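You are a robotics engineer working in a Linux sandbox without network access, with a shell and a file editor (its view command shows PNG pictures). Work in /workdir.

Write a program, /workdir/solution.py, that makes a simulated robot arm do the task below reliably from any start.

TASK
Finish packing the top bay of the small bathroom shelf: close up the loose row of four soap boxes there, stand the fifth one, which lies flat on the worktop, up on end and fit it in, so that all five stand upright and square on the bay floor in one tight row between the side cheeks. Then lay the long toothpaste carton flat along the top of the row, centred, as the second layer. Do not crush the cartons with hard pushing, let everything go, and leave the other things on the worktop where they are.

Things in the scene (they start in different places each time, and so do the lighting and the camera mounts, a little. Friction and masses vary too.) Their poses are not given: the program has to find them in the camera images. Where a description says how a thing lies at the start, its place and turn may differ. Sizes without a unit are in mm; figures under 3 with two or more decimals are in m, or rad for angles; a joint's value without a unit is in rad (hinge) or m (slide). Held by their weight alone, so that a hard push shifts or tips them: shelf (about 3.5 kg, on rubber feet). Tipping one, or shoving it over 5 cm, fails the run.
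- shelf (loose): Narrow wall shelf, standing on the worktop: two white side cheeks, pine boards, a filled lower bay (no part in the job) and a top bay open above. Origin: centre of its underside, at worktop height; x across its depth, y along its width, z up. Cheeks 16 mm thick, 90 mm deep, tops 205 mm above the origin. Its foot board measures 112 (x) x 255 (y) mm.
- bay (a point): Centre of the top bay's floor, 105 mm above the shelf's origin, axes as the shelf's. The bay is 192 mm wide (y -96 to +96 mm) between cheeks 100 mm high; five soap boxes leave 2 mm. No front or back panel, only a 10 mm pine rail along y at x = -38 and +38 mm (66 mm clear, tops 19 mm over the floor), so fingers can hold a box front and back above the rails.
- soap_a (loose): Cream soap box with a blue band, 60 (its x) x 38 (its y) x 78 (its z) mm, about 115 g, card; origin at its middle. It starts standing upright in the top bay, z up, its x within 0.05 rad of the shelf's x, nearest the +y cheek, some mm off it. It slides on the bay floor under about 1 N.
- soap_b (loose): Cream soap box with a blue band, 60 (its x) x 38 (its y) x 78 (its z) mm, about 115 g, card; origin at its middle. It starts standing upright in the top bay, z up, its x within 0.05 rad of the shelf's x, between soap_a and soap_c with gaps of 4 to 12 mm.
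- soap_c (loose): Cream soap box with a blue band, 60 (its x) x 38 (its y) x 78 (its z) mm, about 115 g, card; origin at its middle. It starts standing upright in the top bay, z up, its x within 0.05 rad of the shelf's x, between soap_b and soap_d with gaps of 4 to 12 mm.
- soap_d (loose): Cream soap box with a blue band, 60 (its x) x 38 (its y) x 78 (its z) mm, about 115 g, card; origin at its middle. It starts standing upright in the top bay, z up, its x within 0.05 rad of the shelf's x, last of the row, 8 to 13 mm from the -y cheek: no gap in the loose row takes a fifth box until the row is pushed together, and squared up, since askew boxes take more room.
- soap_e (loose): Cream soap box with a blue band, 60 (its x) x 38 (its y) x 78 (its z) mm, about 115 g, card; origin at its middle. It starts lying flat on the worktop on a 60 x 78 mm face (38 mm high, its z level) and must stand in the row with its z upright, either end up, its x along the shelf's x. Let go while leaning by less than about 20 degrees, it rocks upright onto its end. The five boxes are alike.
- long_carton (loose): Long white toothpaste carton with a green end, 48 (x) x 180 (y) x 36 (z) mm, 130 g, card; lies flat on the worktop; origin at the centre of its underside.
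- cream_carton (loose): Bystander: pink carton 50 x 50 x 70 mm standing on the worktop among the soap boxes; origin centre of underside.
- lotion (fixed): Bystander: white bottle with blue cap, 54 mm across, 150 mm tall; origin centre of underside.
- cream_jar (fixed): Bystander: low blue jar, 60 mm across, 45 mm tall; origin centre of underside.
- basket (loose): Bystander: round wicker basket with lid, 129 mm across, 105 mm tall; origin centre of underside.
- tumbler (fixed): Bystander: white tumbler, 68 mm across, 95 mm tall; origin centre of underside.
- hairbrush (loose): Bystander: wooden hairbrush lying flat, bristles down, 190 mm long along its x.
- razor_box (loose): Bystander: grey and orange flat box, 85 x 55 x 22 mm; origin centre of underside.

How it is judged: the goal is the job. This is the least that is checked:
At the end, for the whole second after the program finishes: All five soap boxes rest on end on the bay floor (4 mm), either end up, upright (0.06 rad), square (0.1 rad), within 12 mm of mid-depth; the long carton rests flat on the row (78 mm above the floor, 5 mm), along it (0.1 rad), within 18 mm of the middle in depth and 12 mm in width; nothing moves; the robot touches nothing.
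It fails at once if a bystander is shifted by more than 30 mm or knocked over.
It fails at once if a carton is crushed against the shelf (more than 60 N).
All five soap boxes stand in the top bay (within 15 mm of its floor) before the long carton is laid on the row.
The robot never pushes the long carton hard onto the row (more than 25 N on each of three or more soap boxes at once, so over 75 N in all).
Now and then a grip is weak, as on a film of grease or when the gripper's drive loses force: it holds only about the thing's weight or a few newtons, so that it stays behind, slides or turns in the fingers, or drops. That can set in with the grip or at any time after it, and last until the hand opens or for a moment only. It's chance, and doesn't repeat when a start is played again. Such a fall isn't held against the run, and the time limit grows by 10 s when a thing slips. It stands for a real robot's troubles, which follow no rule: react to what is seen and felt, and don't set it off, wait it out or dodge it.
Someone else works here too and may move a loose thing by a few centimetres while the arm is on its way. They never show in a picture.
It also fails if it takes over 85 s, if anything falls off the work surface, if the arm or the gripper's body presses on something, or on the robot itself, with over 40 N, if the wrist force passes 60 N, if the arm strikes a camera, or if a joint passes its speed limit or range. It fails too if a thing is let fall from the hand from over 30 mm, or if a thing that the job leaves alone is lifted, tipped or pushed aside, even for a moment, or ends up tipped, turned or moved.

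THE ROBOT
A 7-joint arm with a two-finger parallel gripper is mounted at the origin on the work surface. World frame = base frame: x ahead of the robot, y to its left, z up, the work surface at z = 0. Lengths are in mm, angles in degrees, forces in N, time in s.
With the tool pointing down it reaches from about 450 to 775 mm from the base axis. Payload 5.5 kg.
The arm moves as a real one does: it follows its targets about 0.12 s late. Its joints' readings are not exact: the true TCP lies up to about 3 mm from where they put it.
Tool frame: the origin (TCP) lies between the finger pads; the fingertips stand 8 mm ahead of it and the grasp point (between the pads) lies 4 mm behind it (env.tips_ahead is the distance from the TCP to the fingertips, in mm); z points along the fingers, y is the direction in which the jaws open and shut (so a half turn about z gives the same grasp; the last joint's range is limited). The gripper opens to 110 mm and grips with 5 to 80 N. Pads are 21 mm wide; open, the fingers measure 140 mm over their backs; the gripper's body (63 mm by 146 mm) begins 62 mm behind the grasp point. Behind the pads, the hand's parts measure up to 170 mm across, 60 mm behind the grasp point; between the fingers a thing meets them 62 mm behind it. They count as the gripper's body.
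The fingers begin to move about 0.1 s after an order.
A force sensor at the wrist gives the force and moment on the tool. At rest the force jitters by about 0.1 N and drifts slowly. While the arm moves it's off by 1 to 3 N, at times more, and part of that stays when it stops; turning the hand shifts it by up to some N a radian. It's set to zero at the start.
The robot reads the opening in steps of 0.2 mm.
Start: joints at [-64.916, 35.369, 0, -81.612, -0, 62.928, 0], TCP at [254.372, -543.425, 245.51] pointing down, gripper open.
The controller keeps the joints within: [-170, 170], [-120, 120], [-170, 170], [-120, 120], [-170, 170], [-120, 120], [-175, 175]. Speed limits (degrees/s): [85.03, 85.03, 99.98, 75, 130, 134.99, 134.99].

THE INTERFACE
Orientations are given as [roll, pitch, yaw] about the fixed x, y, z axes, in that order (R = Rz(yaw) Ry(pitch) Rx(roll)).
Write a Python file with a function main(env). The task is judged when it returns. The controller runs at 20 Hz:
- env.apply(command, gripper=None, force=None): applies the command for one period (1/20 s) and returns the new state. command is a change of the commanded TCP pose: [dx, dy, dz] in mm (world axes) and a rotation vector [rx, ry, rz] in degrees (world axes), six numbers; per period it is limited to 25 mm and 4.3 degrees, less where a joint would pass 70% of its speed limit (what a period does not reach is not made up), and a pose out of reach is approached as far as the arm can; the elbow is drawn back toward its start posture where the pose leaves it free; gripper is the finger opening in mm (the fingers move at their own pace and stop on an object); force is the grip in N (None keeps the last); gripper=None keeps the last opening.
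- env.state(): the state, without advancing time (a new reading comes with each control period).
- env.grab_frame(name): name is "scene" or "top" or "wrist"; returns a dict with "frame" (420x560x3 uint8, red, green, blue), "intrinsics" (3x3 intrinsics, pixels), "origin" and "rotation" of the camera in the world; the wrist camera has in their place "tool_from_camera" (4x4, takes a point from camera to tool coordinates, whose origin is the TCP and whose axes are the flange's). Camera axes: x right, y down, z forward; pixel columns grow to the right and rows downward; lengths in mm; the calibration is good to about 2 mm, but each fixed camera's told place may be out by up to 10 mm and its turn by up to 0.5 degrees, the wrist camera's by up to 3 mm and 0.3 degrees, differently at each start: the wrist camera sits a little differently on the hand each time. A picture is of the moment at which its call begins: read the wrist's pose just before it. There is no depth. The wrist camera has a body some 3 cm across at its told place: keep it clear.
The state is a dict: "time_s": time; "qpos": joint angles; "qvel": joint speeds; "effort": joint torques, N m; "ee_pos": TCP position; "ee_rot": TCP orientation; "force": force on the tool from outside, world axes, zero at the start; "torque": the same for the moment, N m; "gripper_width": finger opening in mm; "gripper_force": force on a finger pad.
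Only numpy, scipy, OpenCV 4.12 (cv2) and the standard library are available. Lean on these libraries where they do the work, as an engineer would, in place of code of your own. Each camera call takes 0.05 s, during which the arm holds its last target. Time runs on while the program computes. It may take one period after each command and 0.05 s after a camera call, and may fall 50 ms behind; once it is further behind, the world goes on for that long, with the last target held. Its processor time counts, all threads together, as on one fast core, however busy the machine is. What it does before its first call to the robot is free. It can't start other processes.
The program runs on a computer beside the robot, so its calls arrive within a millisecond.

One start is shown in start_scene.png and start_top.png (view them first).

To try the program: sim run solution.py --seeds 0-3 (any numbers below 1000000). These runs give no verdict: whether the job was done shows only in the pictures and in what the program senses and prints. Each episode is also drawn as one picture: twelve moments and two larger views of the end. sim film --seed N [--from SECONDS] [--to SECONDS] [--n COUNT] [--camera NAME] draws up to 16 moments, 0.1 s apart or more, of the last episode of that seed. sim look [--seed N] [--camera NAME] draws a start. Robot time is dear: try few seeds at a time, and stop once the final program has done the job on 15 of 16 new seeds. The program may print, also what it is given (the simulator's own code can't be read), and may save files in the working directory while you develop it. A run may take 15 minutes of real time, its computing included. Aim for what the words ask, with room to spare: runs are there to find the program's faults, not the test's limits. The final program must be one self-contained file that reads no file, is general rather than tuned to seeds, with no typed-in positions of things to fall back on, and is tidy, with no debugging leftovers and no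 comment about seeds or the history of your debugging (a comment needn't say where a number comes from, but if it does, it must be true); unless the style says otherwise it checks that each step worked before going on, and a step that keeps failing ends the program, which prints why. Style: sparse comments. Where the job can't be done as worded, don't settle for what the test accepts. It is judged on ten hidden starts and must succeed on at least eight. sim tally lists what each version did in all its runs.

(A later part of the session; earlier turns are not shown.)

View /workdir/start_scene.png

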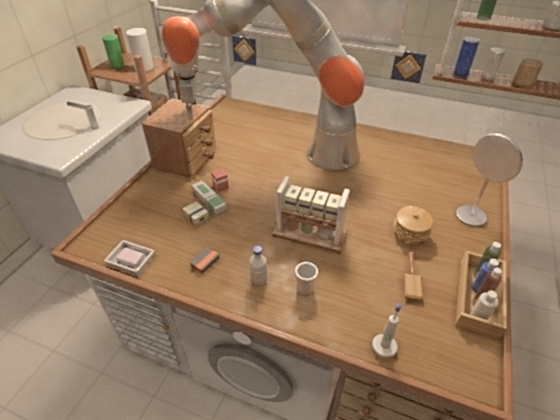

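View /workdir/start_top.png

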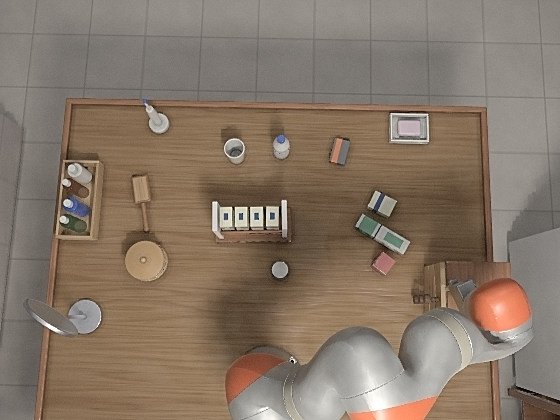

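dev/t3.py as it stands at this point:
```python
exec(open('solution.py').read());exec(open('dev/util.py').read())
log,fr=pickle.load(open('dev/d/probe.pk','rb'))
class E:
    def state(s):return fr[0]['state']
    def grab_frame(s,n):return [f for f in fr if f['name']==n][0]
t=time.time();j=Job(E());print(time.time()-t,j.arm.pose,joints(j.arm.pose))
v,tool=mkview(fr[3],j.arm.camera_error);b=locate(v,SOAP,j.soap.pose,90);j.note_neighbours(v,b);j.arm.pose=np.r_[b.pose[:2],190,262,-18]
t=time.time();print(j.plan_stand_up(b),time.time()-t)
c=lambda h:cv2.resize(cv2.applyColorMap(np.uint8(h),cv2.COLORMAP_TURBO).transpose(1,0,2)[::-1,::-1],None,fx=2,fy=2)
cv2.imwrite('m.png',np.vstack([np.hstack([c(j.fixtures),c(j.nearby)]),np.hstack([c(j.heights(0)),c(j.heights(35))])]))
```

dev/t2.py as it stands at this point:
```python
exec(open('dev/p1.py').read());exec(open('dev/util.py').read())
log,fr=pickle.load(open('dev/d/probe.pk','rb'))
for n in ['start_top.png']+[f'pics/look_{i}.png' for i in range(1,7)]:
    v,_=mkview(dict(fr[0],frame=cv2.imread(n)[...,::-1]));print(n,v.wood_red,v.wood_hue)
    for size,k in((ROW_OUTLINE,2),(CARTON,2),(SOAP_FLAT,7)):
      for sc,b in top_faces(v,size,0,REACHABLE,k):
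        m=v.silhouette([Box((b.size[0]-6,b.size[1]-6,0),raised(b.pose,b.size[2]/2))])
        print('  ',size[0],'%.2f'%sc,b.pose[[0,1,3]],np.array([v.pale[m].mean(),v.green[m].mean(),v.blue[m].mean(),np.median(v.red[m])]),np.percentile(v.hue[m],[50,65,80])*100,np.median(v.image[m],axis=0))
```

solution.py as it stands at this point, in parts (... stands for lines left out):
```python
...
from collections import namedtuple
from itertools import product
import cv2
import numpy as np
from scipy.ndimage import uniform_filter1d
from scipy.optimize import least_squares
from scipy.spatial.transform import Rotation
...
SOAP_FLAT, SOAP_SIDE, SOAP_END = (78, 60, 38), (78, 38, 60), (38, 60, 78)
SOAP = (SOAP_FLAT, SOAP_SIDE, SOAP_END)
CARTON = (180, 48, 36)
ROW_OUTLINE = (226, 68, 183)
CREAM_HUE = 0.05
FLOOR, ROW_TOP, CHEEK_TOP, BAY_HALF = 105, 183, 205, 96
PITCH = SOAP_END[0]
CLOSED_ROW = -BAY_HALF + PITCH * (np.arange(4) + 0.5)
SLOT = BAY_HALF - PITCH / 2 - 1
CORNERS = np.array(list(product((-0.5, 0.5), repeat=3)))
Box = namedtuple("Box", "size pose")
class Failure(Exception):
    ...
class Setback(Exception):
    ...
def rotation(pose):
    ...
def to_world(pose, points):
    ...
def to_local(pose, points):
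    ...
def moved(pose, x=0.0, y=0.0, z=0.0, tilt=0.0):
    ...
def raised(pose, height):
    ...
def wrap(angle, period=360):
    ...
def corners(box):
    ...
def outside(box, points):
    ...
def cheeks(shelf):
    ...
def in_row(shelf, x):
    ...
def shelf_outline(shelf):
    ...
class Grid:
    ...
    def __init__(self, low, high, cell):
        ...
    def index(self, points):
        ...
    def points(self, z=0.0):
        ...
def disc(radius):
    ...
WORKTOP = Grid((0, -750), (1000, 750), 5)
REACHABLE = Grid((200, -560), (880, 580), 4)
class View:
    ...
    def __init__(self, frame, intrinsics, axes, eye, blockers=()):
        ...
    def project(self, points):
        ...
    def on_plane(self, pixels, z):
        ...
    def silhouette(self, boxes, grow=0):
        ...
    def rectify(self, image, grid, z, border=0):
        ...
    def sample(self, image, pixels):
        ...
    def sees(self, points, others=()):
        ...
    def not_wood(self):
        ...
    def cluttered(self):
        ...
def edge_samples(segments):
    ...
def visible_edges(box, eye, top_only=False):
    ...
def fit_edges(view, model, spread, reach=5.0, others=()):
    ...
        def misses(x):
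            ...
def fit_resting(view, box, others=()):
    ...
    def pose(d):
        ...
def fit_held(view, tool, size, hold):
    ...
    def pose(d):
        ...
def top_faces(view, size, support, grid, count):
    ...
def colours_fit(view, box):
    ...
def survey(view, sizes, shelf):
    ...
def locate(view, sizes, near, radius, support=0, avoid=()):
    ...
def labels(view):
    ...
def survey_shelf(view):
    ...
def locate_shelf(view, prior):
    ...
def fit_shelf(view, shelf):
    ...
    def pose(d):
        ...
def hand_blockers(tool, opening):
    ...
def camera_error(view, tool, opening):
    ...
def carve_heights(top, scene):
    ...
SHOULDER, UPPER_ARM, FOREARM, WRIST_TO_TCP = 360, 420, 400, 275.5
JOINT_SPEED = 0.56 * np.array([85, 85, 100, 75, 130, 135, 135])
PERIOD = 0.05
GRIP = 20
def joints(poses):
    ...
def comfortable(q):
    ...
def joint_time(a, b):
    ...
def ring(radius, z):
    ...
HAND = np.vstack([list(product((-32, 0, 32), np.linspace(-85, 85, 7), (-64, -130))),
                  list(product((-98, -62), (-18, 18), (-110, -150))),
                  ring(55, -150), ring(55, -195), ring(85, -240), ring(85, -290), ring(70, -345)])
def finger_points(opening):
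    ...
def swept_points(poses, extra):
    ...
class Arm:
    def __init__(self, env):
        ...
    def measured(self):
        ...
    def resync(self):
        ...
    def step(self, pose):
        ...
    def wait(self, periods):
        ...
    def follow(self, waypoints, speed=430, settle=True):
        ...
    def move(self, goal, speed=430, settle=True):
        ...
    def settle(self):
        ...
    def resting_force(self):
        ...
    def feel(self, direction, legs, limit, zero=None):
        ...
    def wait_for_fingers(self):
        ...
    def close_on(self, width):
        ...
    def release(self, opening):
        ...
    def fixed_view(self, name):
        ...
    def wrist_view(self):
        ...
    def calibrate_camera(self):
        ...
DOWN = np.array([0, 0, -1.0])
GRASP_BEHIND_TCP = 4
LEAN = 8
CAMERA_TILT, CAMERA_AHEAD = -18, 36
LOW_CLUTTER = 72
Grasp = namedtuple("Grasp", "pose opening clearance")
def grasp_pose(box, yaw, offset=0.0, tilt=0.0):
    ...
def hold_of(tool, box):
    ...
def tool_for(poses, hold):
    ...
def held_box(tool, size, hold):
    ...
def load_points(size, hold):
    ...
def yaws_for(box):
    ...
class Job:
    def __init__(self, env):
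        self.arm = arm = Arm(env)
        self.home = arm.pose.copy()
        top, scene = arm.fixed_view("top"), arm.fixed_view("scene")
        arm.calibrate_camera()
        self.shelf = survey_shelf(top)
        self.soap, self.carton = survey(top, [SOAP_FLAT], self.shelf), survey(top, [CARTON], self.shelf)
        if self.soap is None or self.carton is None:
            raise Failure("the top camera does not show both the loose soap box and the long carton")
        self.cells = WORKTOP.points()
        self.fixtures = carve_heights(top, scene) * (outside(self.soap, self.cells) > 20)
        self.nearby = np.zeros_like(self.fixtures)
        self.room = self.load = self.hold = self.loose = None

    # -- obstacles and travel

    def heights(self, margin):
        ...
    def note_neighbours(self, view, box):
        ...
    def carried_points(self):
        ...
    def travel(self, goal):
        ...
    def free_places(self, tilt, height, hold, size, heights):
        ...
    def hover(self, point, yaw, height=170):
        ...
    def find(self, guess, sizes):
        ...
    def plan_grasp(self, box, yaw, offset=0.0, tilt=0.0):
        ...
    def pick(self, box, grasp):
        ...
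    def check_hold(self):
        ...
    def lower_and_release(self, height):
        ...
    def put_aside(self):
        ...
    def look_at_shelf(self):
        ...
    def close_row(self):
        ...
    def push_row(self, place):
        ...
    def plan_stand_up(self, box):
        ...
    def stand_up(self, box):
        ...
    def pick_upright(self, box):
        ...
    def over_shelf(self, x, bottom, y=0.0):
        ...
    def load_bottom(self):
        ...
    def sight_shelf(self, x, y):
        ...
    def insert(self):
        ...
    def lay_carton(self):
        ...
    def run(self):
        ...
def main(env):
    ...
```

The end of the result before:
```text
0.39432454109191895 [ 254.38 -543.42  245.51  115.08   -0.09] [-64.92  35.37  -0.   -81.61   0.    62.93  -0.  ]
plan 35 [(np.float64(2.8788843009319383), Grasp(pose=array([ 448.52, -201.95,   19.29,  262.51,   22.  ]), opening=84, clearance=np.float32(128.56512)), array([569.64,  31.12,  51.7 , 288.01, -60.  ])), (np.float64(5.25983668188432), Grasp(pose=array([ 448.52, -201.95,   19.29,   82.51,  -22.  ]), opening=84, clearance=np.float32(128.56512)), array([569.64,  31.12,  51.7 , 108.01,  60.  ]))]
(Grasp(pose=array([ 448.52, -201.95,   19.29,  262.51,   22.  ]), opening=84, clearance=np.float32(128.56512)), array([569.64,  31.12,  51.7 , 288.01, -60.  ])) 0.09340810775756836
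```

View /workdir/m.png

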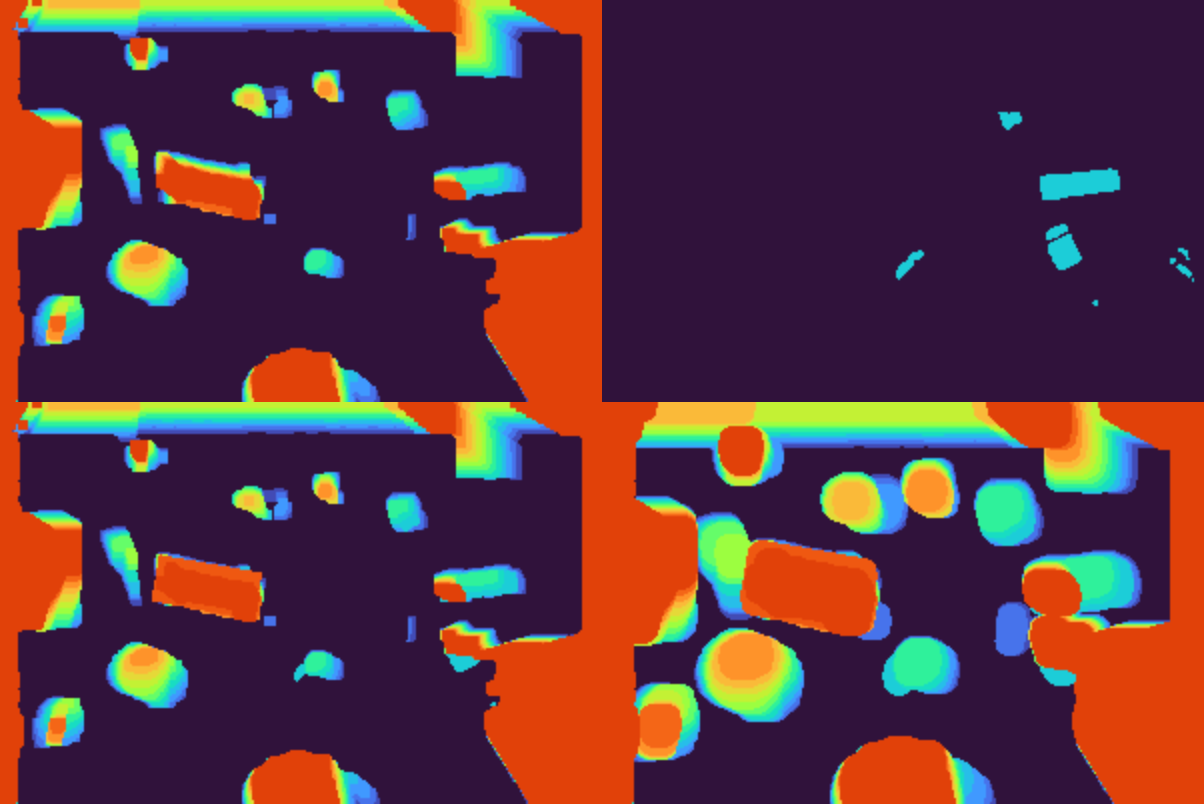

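```bash
cd /workdir; python3 - <<'E'
s=open('solution.py').read()
s=s.replace('''        self.fixtures = carve_heights(top, scene) * (outside(self.soap, self.cells) > 20)
''','''        self.fixtures = carve_heights(top, scene)
        pink = np.uint8((top.hue < -0.12) & (top.red > 0.2) & (top.red < 0.5))
        pink = top.rectify(cv2.dilate(cv2.morphologyEx(pink, cv2.MORPH_OPEN, disc(4)), disc(8)), WORKTOP, 70)
        for cells, height in ((outside(self.soap, self.cells) < 20, 0), (pink > 0.5, LOW_CLUTTER),
                              (outside(self.carton, self.cells) < 20, CARTON[2] + 4)):
            self.fixtures[cells] = np.minimum(self.fixtures[cells], height)
''')
open('solution.py','w').write(s)
E
cat > dev/go.sh <<'E'
cd /workdir; cat solution.py dev/wrap.py > dev/dev.py; sim run dev/dev.py --seeds $1
E
python3 dev/t3.py; bash dev/go.sh 2
```

```text
0.3486747741699219 [ 254.38 -543.42  245.51  115.08   -0.09] [-64.92  35.37  -0.   -81.61   0.    62.93  -0.  ]
plan 35 [(np.float64(2.639349809461555), Grasp(pose=array([ 445.79, -222.77,   19.29,  262.51,  -22.  ]), opening=84, clearance=np.float32(100.96048)), array([ 569.59, -211.1 ,   51.7 ,  249.78,   60.  ])), (np.float64(2.8788843009319383), Grasp(pose=array([ 448.52, -201.95,   19.29,  262.51,   22.  ]), opening=84, clearance=np.float32(128.56512)), array([569.64,  31.12,  51.7 , 288.01, -60.  ]))]
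(Grasp(pose=array([ 445.79, -222.77,   19.29,  262.51,  -22.  ]), opening=84, clearance=np.float32(100.96048)), array([ 569.59, -211.1 ,   51.7 ,  249.78,   60.  ])) 0.08257699012756348
seed 2: ran (14.19 s, 0.24 s of it while the program computed)
  peaks (forces smoothed over 0.04 s; joint_speed as a share of its limit): {'wrist_N': 12.21, 'joint_speed': 0.48}
  printed:
    3.0 shelf [533.9 229.    0.  257.9   0. ] [-72.1 -25.5  20.8  67. ]
    3.8 pre (array([535.4, 228.6,   0. , 257.4,   0. ]), array([-25.7,  20.6,  67.1]))
    7.1 push True [  38.2    0.  -154. ] [ -3.7 -10.7   4.6] [-1.2  1.2  0.3]
    8.6 shelf [534.  229.3   0.  257.7   0. ] [-75.8 -37.5   0.8  39.1]
    9.2 pre None
    9.2 closing the row: the shelf has been moved
    10.2 shelf [534.  229.2   0.  257.6   0. ] [-76.1 -37.8   0.7  38.9]
    10.9 pre None
    10.9 closing the row: the shelf has been moved
    11.9 shelf [534.1 229.    0.  257.9   0. ] [-76.4 -37.9   0.5  38.8]
    12.5 pre None
    12.5 closing the row: the shelf has been moved
    12.9 stopped: the row of four does not close up
    /workdir/dev/d/r001.pk
seed 2 drawn, picture: /workdir/pics/film_2_2.png
1 run
```

```bash
cd /workdir; cat > dev/t4.py <<'E'
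exec(open('solution.py').read());exec(open('dev/util.py').read())
log,fr=pickle.load(open('dev/d/r001.pk','rb'))
for c,g,f,s in log:
    if 4.3<s['time_s']<7.6: print('%.2f'%s['time_s'],c[:3],s['ee_pos'],s['force'],s['torque'],'%.1f %.1f'%(s['gripper_width'],s['gripper_force']))
v,tool=mkview(fr[2],block=False);err=camera_error(v,tool,110.6);print(err)
out=[]
for i in(3,5):
    v,_=mkview(fr[i],err);sh,pl=locate_shelf(v,np.array([534,229,0,257.8,0]));print(to_local(sh,labels(v)))
    out.append(cv2.resize(fr[i]['frame'][:,170:380,::-1],None,fx=3,fy=3,interpolation=cv2.INTER_CUBIC));out.append(draw(v,cheeks(sh)+[in_row(sh,x) for x in pl],3)[:,510:1140])
cv2.imwrite('m.png',np.hstack([out[0],out[2],out[3]]))
E
python3 dev/t4.py
```

View /workdir/m.png

```text
4.34 [ 0.   0.  -7.4] [519.93 163.46 183.47] [-0.85  1.32  0.06] [-0.01 -0.01 -0.01] 84.0 0.0
4.39 [ 0.   0.  -5.9] [519.91 163.46 176.04] [-2.15  0.97 -0.65] [ 0.01 -0.02 -0.01] 84.0 0.0
4.44 [ 0.   0.  -4.4] [519.85 163.45 169.16] [-1.27  1.29 -1.19] [ 0.01 -0.01 -0.02] 84.0 0.0
4.49 [ 0.   0.  -2.9] [519.88 163.44 163.46] [-1.89  1.97 -0.58] [-0.   -0.01 -0.02] 84.0 0.0
4.54 [ 0.   0.  -1.4] [519.77 163.41 158.89] [-1.8   0.95 -1.34] [ 0.   -0.   -0.01] 84.0 0.0
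4.59 [0. 0. 0.] [519.72 163.39 155.81] [-1.38  1.3  -1.43] [-0.01 -0.01 -0.01] 84.0 0.0
4.64 [0. 0. 0.] [519.7  163.4  154.14] [-1.23  1.16 -0.41] [-0.   -0.01 -0.01] 84.0 0.0
4.69 [0. 0. 0.] [519.73 163.41 153.44] [-1.15  1.09  0.01] [ 0.   -0.03 -0.01] 84.0 0.0
4.74 [0. 0. 0.] [519.78 163.41 153.16] [-1.28  1.12 -0.15] [ 0.   -0.02 -0.02] 84.0 0.0
4.79 [0. 0. 0.] [519.81 163.41 153.06] [-1.19  1.33  0.07] [-0.   -0.02 -0.02] 84.0 0.0
4.84 [0. 0. 0.] [519.82 163.42 153.02] [-1.11  1.43  0.01] [ 0.   -0.01 -0.02] 84.0 0.0
4.89 [0. 0. 0.] [519.83 163.42 153.01] [-1.17  0.99 -0.02] [ 0.   -0.01 -0.01] 74.8 0.0
4.94 [0. 0. 0.] [519.86 163.42 153.01] [-4.29 -0.06  2.55] [-0.14  0.3  -0.02] 60.0 20.1
4.99 [0. 0. 0.] [519.84 163.44 153.01] [-1.4   1.28  0.6 ] [ 0.   -0.03 -0.01] 60.0 19.9
5.04 [0. 0. 0.] [519.84 163.43 153.01] [-1.4   1.2   0.39] [-0.01 -0.03  0.  ] 60.0 19.9
5.09 [0. 0. 0.] [519.84 163.42 153.01] [-1.25  1.29  0.64] [-0.   -0.02 -0.  ] 60.0 19.9
5.14 [0. 0. 0.] [519.85 163.44 153.02] [-1.18  1.18  0.84] [-0.01 -0.03 -0.01] 60.0 19.9
5.19 [0. 0. 0.] [519.85 163.43 153.02] [-1.11  1.17  0.41] [ 0.   -0.04  0.  ] 60.0 19.9
5.24 [0. 0. 0.] [519.85 163.43 153.01] [-1.29  1.24  0.23] [-0.01 -0.04 -0.01] 60.0 19.9
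5.29 [0.   0.   0.33] [519.84 163.44 153.02] [-1.11  1.31 -0.08] [-0.01 -0.05 -0.  ] 60.0 19.9
5.34 [0.   0.   0.33] [519.81 163.41 153.11] [-1.36  1.15 -0.98] [ 0.01 -0.01 -0.01] 60.0 19.9
5.39 [0.   0.   0.33] [519.79 163.4  153.32] [-1.3   1.26 -1.09] [-0.01 -0.01 -0.02] 60.0 19.9
5.44 [0. 0. 0.] [519.8  163.41 153.6 ] [-1.38  1.44 -0.6 ] [ 0.01 -0.01 -0.01] 60.0 19.9
5.49 [0. 0. 0.] [519.81 163.42 153.81] [-1.21  1.41 -0.8 ] [-0.01 -0.01 -0.01] 60.0 19.9
5.54 [0. 0. 0.] [519.82 163.42 153.9 ] [-1.58  1.26 -0.89] [-0.   -0.02 -0.02] 60.0 19.9
5.59 [0.3  1.39 0.  ] [519.83 163.45 153.94] [-1.56  0.84 -0.93] [-0.04 -0.01 -0.01] 60.0 19.9
5.64 [0.3  1.39 0.  ] [519.93 163.9  153.96] [-1.32  1.   -0.77] [-0.05 -0.01 -0.01] 60.0 19.9
5.69 [0.3  1.39 0.  ] [520.14 164.86 153.96] [-1.17  1.16 -0.89] [-0.02 -0.   -0.02] 60.0 19.9
5.74 [0.3  1.39 0.  ] [520.41 166.1  153.98] [-1.08  1.01 -0.7 ] [-0.01 -0.02 -0.01] 60.0 19.9
5.79 [0.3  1.39 0.  ] [520.68 167.44 153.98] [-1.28  1.4  -1.13] [-0.01 -0.02 -0.01] 60.0 19.9
5.84 [0.3  1.39 0.  ] [520.97 168.8  153.97] [-1.36  1.21 -0.63] [-0.   -0.03 -0.01] 60.0 19.9
5.89 [0.3  1.39 0.  ] [521.26 170.18 153.97] [-1.24  0.83 -0.67] [-0.   -0.02 -0.01] 60.0 19.9
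5.94 [0.3  1.39 0.  ] [521.56 171.56 153.96] [-1.89  0.97 -0.96] [-0.04  0.04 -0.01] 60.0 19.9
5.99 [0.3  1.39 0.  ] [521.85 172.94 153.96] [-1.52  0.78 -0.82] [-0.08  0.01 -0.02] 60.0 19.9
6.04 [0.3  1.39 0.  ] [522.15 174.33 153.96] [-1.38  1.13 -0.77] [-0.09  0.   -0.01] 60.0 19.9
6.09 [0.3  1.39 0.  ] [522.45 175.71 153.97] [-1.8   0.86 -0.86] [-0.1   0.   -0.01] 60.0 19.9
6.14 [0.3  1.39 0.  ] [522.75 177.1  153.97] [-1.66  0.71 -0.84] [-0.08 -0.   -0.01] 60.0 19.9
6.19 [0.3  1.39 0.  ] [523.05 178.47 153.97] [-1.62  0.8  -0.67] [-0.08  0.01 -0.01] 60.0 19.9
6.24 [0.3  1.39 0.  ] [523.35 179.86 153.96] [-1.66 -0.   -0.59] [-0.2   0.03  0.01] 60.0 19.9
6.29 [0.3  1.39 0.  ] [523.64 181.24 153.97] [-1.51  0.06 -0.4 ] [-0.2   0.02 -0.01] 60.0 19.9
6.34 [0.3  1.39 0.  ] [523.93 182.61 153.96] [-1.52  0.38 -0.59] [-0.19  0.03  0.  ] 60.0 19.9
6.39 [0.3  1.39 0.  ] [524.24 184.01 153.97] [-1.64  0.18 -0.86] [-0.2   0.03 -0.01] 60.0 19.9
6.44 [0.3  1.39 0.  ] [524.54 185.4  153.97] [-1.51  0.35 -0.13] [-0.21  0.03 -0.01] 60.0 19.9
6.49 [0.3  1.39 0.  ] [524.83 186.79 153.97] [-1.54  0.11 -0.02] [-0.21  0.04 -0.  ] 60.0 19.9
6.54 [0.05 0.24 0.  ] [525.14 188.13 153.97] [-1.16 -0.15 -0.11] [-0.28  0.03 -0.01] 60.0 19.9
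6.59 [0.05 0.24 0.  ] [525.33 189.14 153.97] [-1.63  0.02 -0.07] [-0.27  0.03 -0.01] 60.0 19.9
6.64 [0.05 0.24 0.  ] [525.46 189.72 153.97] [-1.91 -0.3   0.02] [-0.31  0.06 -0.01] 60.0 19.9
6.69 [0.05 0.24 0.  ] [525.54 190.08 153.97] [-1.81 -0.43 -0.02] [-0.31  0.06 -0.  ] 60.0 19.9
6.74 [0.05 0.24 0.  ] [525.6  190.39 153.97] [-1.57 -0.44  0.06] [-0.32  0.06 -0.  ] 60.0 19.9
6.79 [0.05 0.24 0.  ] [525.67 190.64 153.98] [-1.48 -0.23 -0.12] [-0.32  0.05 -0.01] 60.0 19.9
6.84 [0.05 0.24 0.  ] [525.72 190.9  153.97] [-1.53 -0.34  0.08] [-0.3   0.06 -0.01] 60.0 19.9
6.89 [0.05 0.24 0.  ] [525.77 191.15 153.98] [-1.3  -0.45  0.26] [-0.31  0.06 -0.02] 60.0 19.9
6.94 [0.05 0.24 0.  ] [525.82 191.39 153.97] [-1.62 -1.38  0.44] [-0.59  0.05  0.01] 60.0 19.9
6.99 [0.05 0.24 0.  ] [525.85 191.47 153.97] [-2.55 -4.73  1.87] [-1.11  0.17  0.03] 60.0 19.9
7.04 [0.05 0.24 0.  ] [525.87 191.56 153.96] [-3.   -7.35  2.67] [-1.57  0.25  0.08] 60.0 19.9
7.09 [0.05 0.24 0.  ] [525.91 191.62 153.96] [-3.6  -9.58  3.66] [-2.03  0.35  0.1 ] 60.0 19.9
7.14 [-0.25 -1.15  0.  ] [525.93 191.64 153.95] [ -3.68 -10.74   4.59] [-2.3   0.39  0.12] 60.0 19.9
7.19 [0. 0. 0.] [525.92 191.54 153.95] [-2.25 -5.4   1.44] [-1.22  0.16  0.09] 60.0 19.9
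7.24 [0. 0. 0.] [525.9  191.47 153.96] [-1.75 -2.85  0.33] [-0.73  0.04  0.05] 60.0 19.9
7.29 [0. 0. 0.] [525.92 191.6  153.98] [-1.63  1.24  0.22] [ 0.01 -0.01 -0.01] 69.0 0.0
7.34 [0. 0. 0.] [525.9  191.64 154.  ] [-1.8   1.26 -0.1 ] [ 0.01 -0.01 -0.01] 78.9 0.0
7.39 [0. 0. 0.] [525.89 191.63 154.  ] [-1.65  1.23  0.16] [-0.01 -0.02 -0.  ] 82.3 0.0
7.44 [0. 0. 0.] [525.89 191.62 154.  ] [-1.49  1.17  0.17] [-0.01 -0.   -0.01] 83.2 0.0
7.49 [0. 0. 0.] [525.89 191.62 154.  ] [-1.48  1.28  0.18] [-0.01 -0.01 -0.01] 83.7 0.0
7.54 [0.  0.  4.3] [525.84 191.6  154.12] [-1.46  1.29 -1.71] [-0.   -0.04 -0.01] 84.0 0.0
7.59 [0.  0.  8.6] [525.74 191.56 155.68] [-1.23  1.1  -2.61] [-0.    0.01 -0.01] 84.0 0.0
[2.69 0.53 1.23]
[[ -72.14   -0.41 -183.  ]
 [ -25.47    0.26 -183.  ]
 [  20.82   -0.01 -183.  ]
 [  67.01   -1.   -183.  ]]
[[ -75.83   -0.09 -183.  ]
 [ -37.51    0.03 -183.  ]
 [   0.74   -0.57 -183.  ]
 [  39.14   -0.32 -183.  ]]
```

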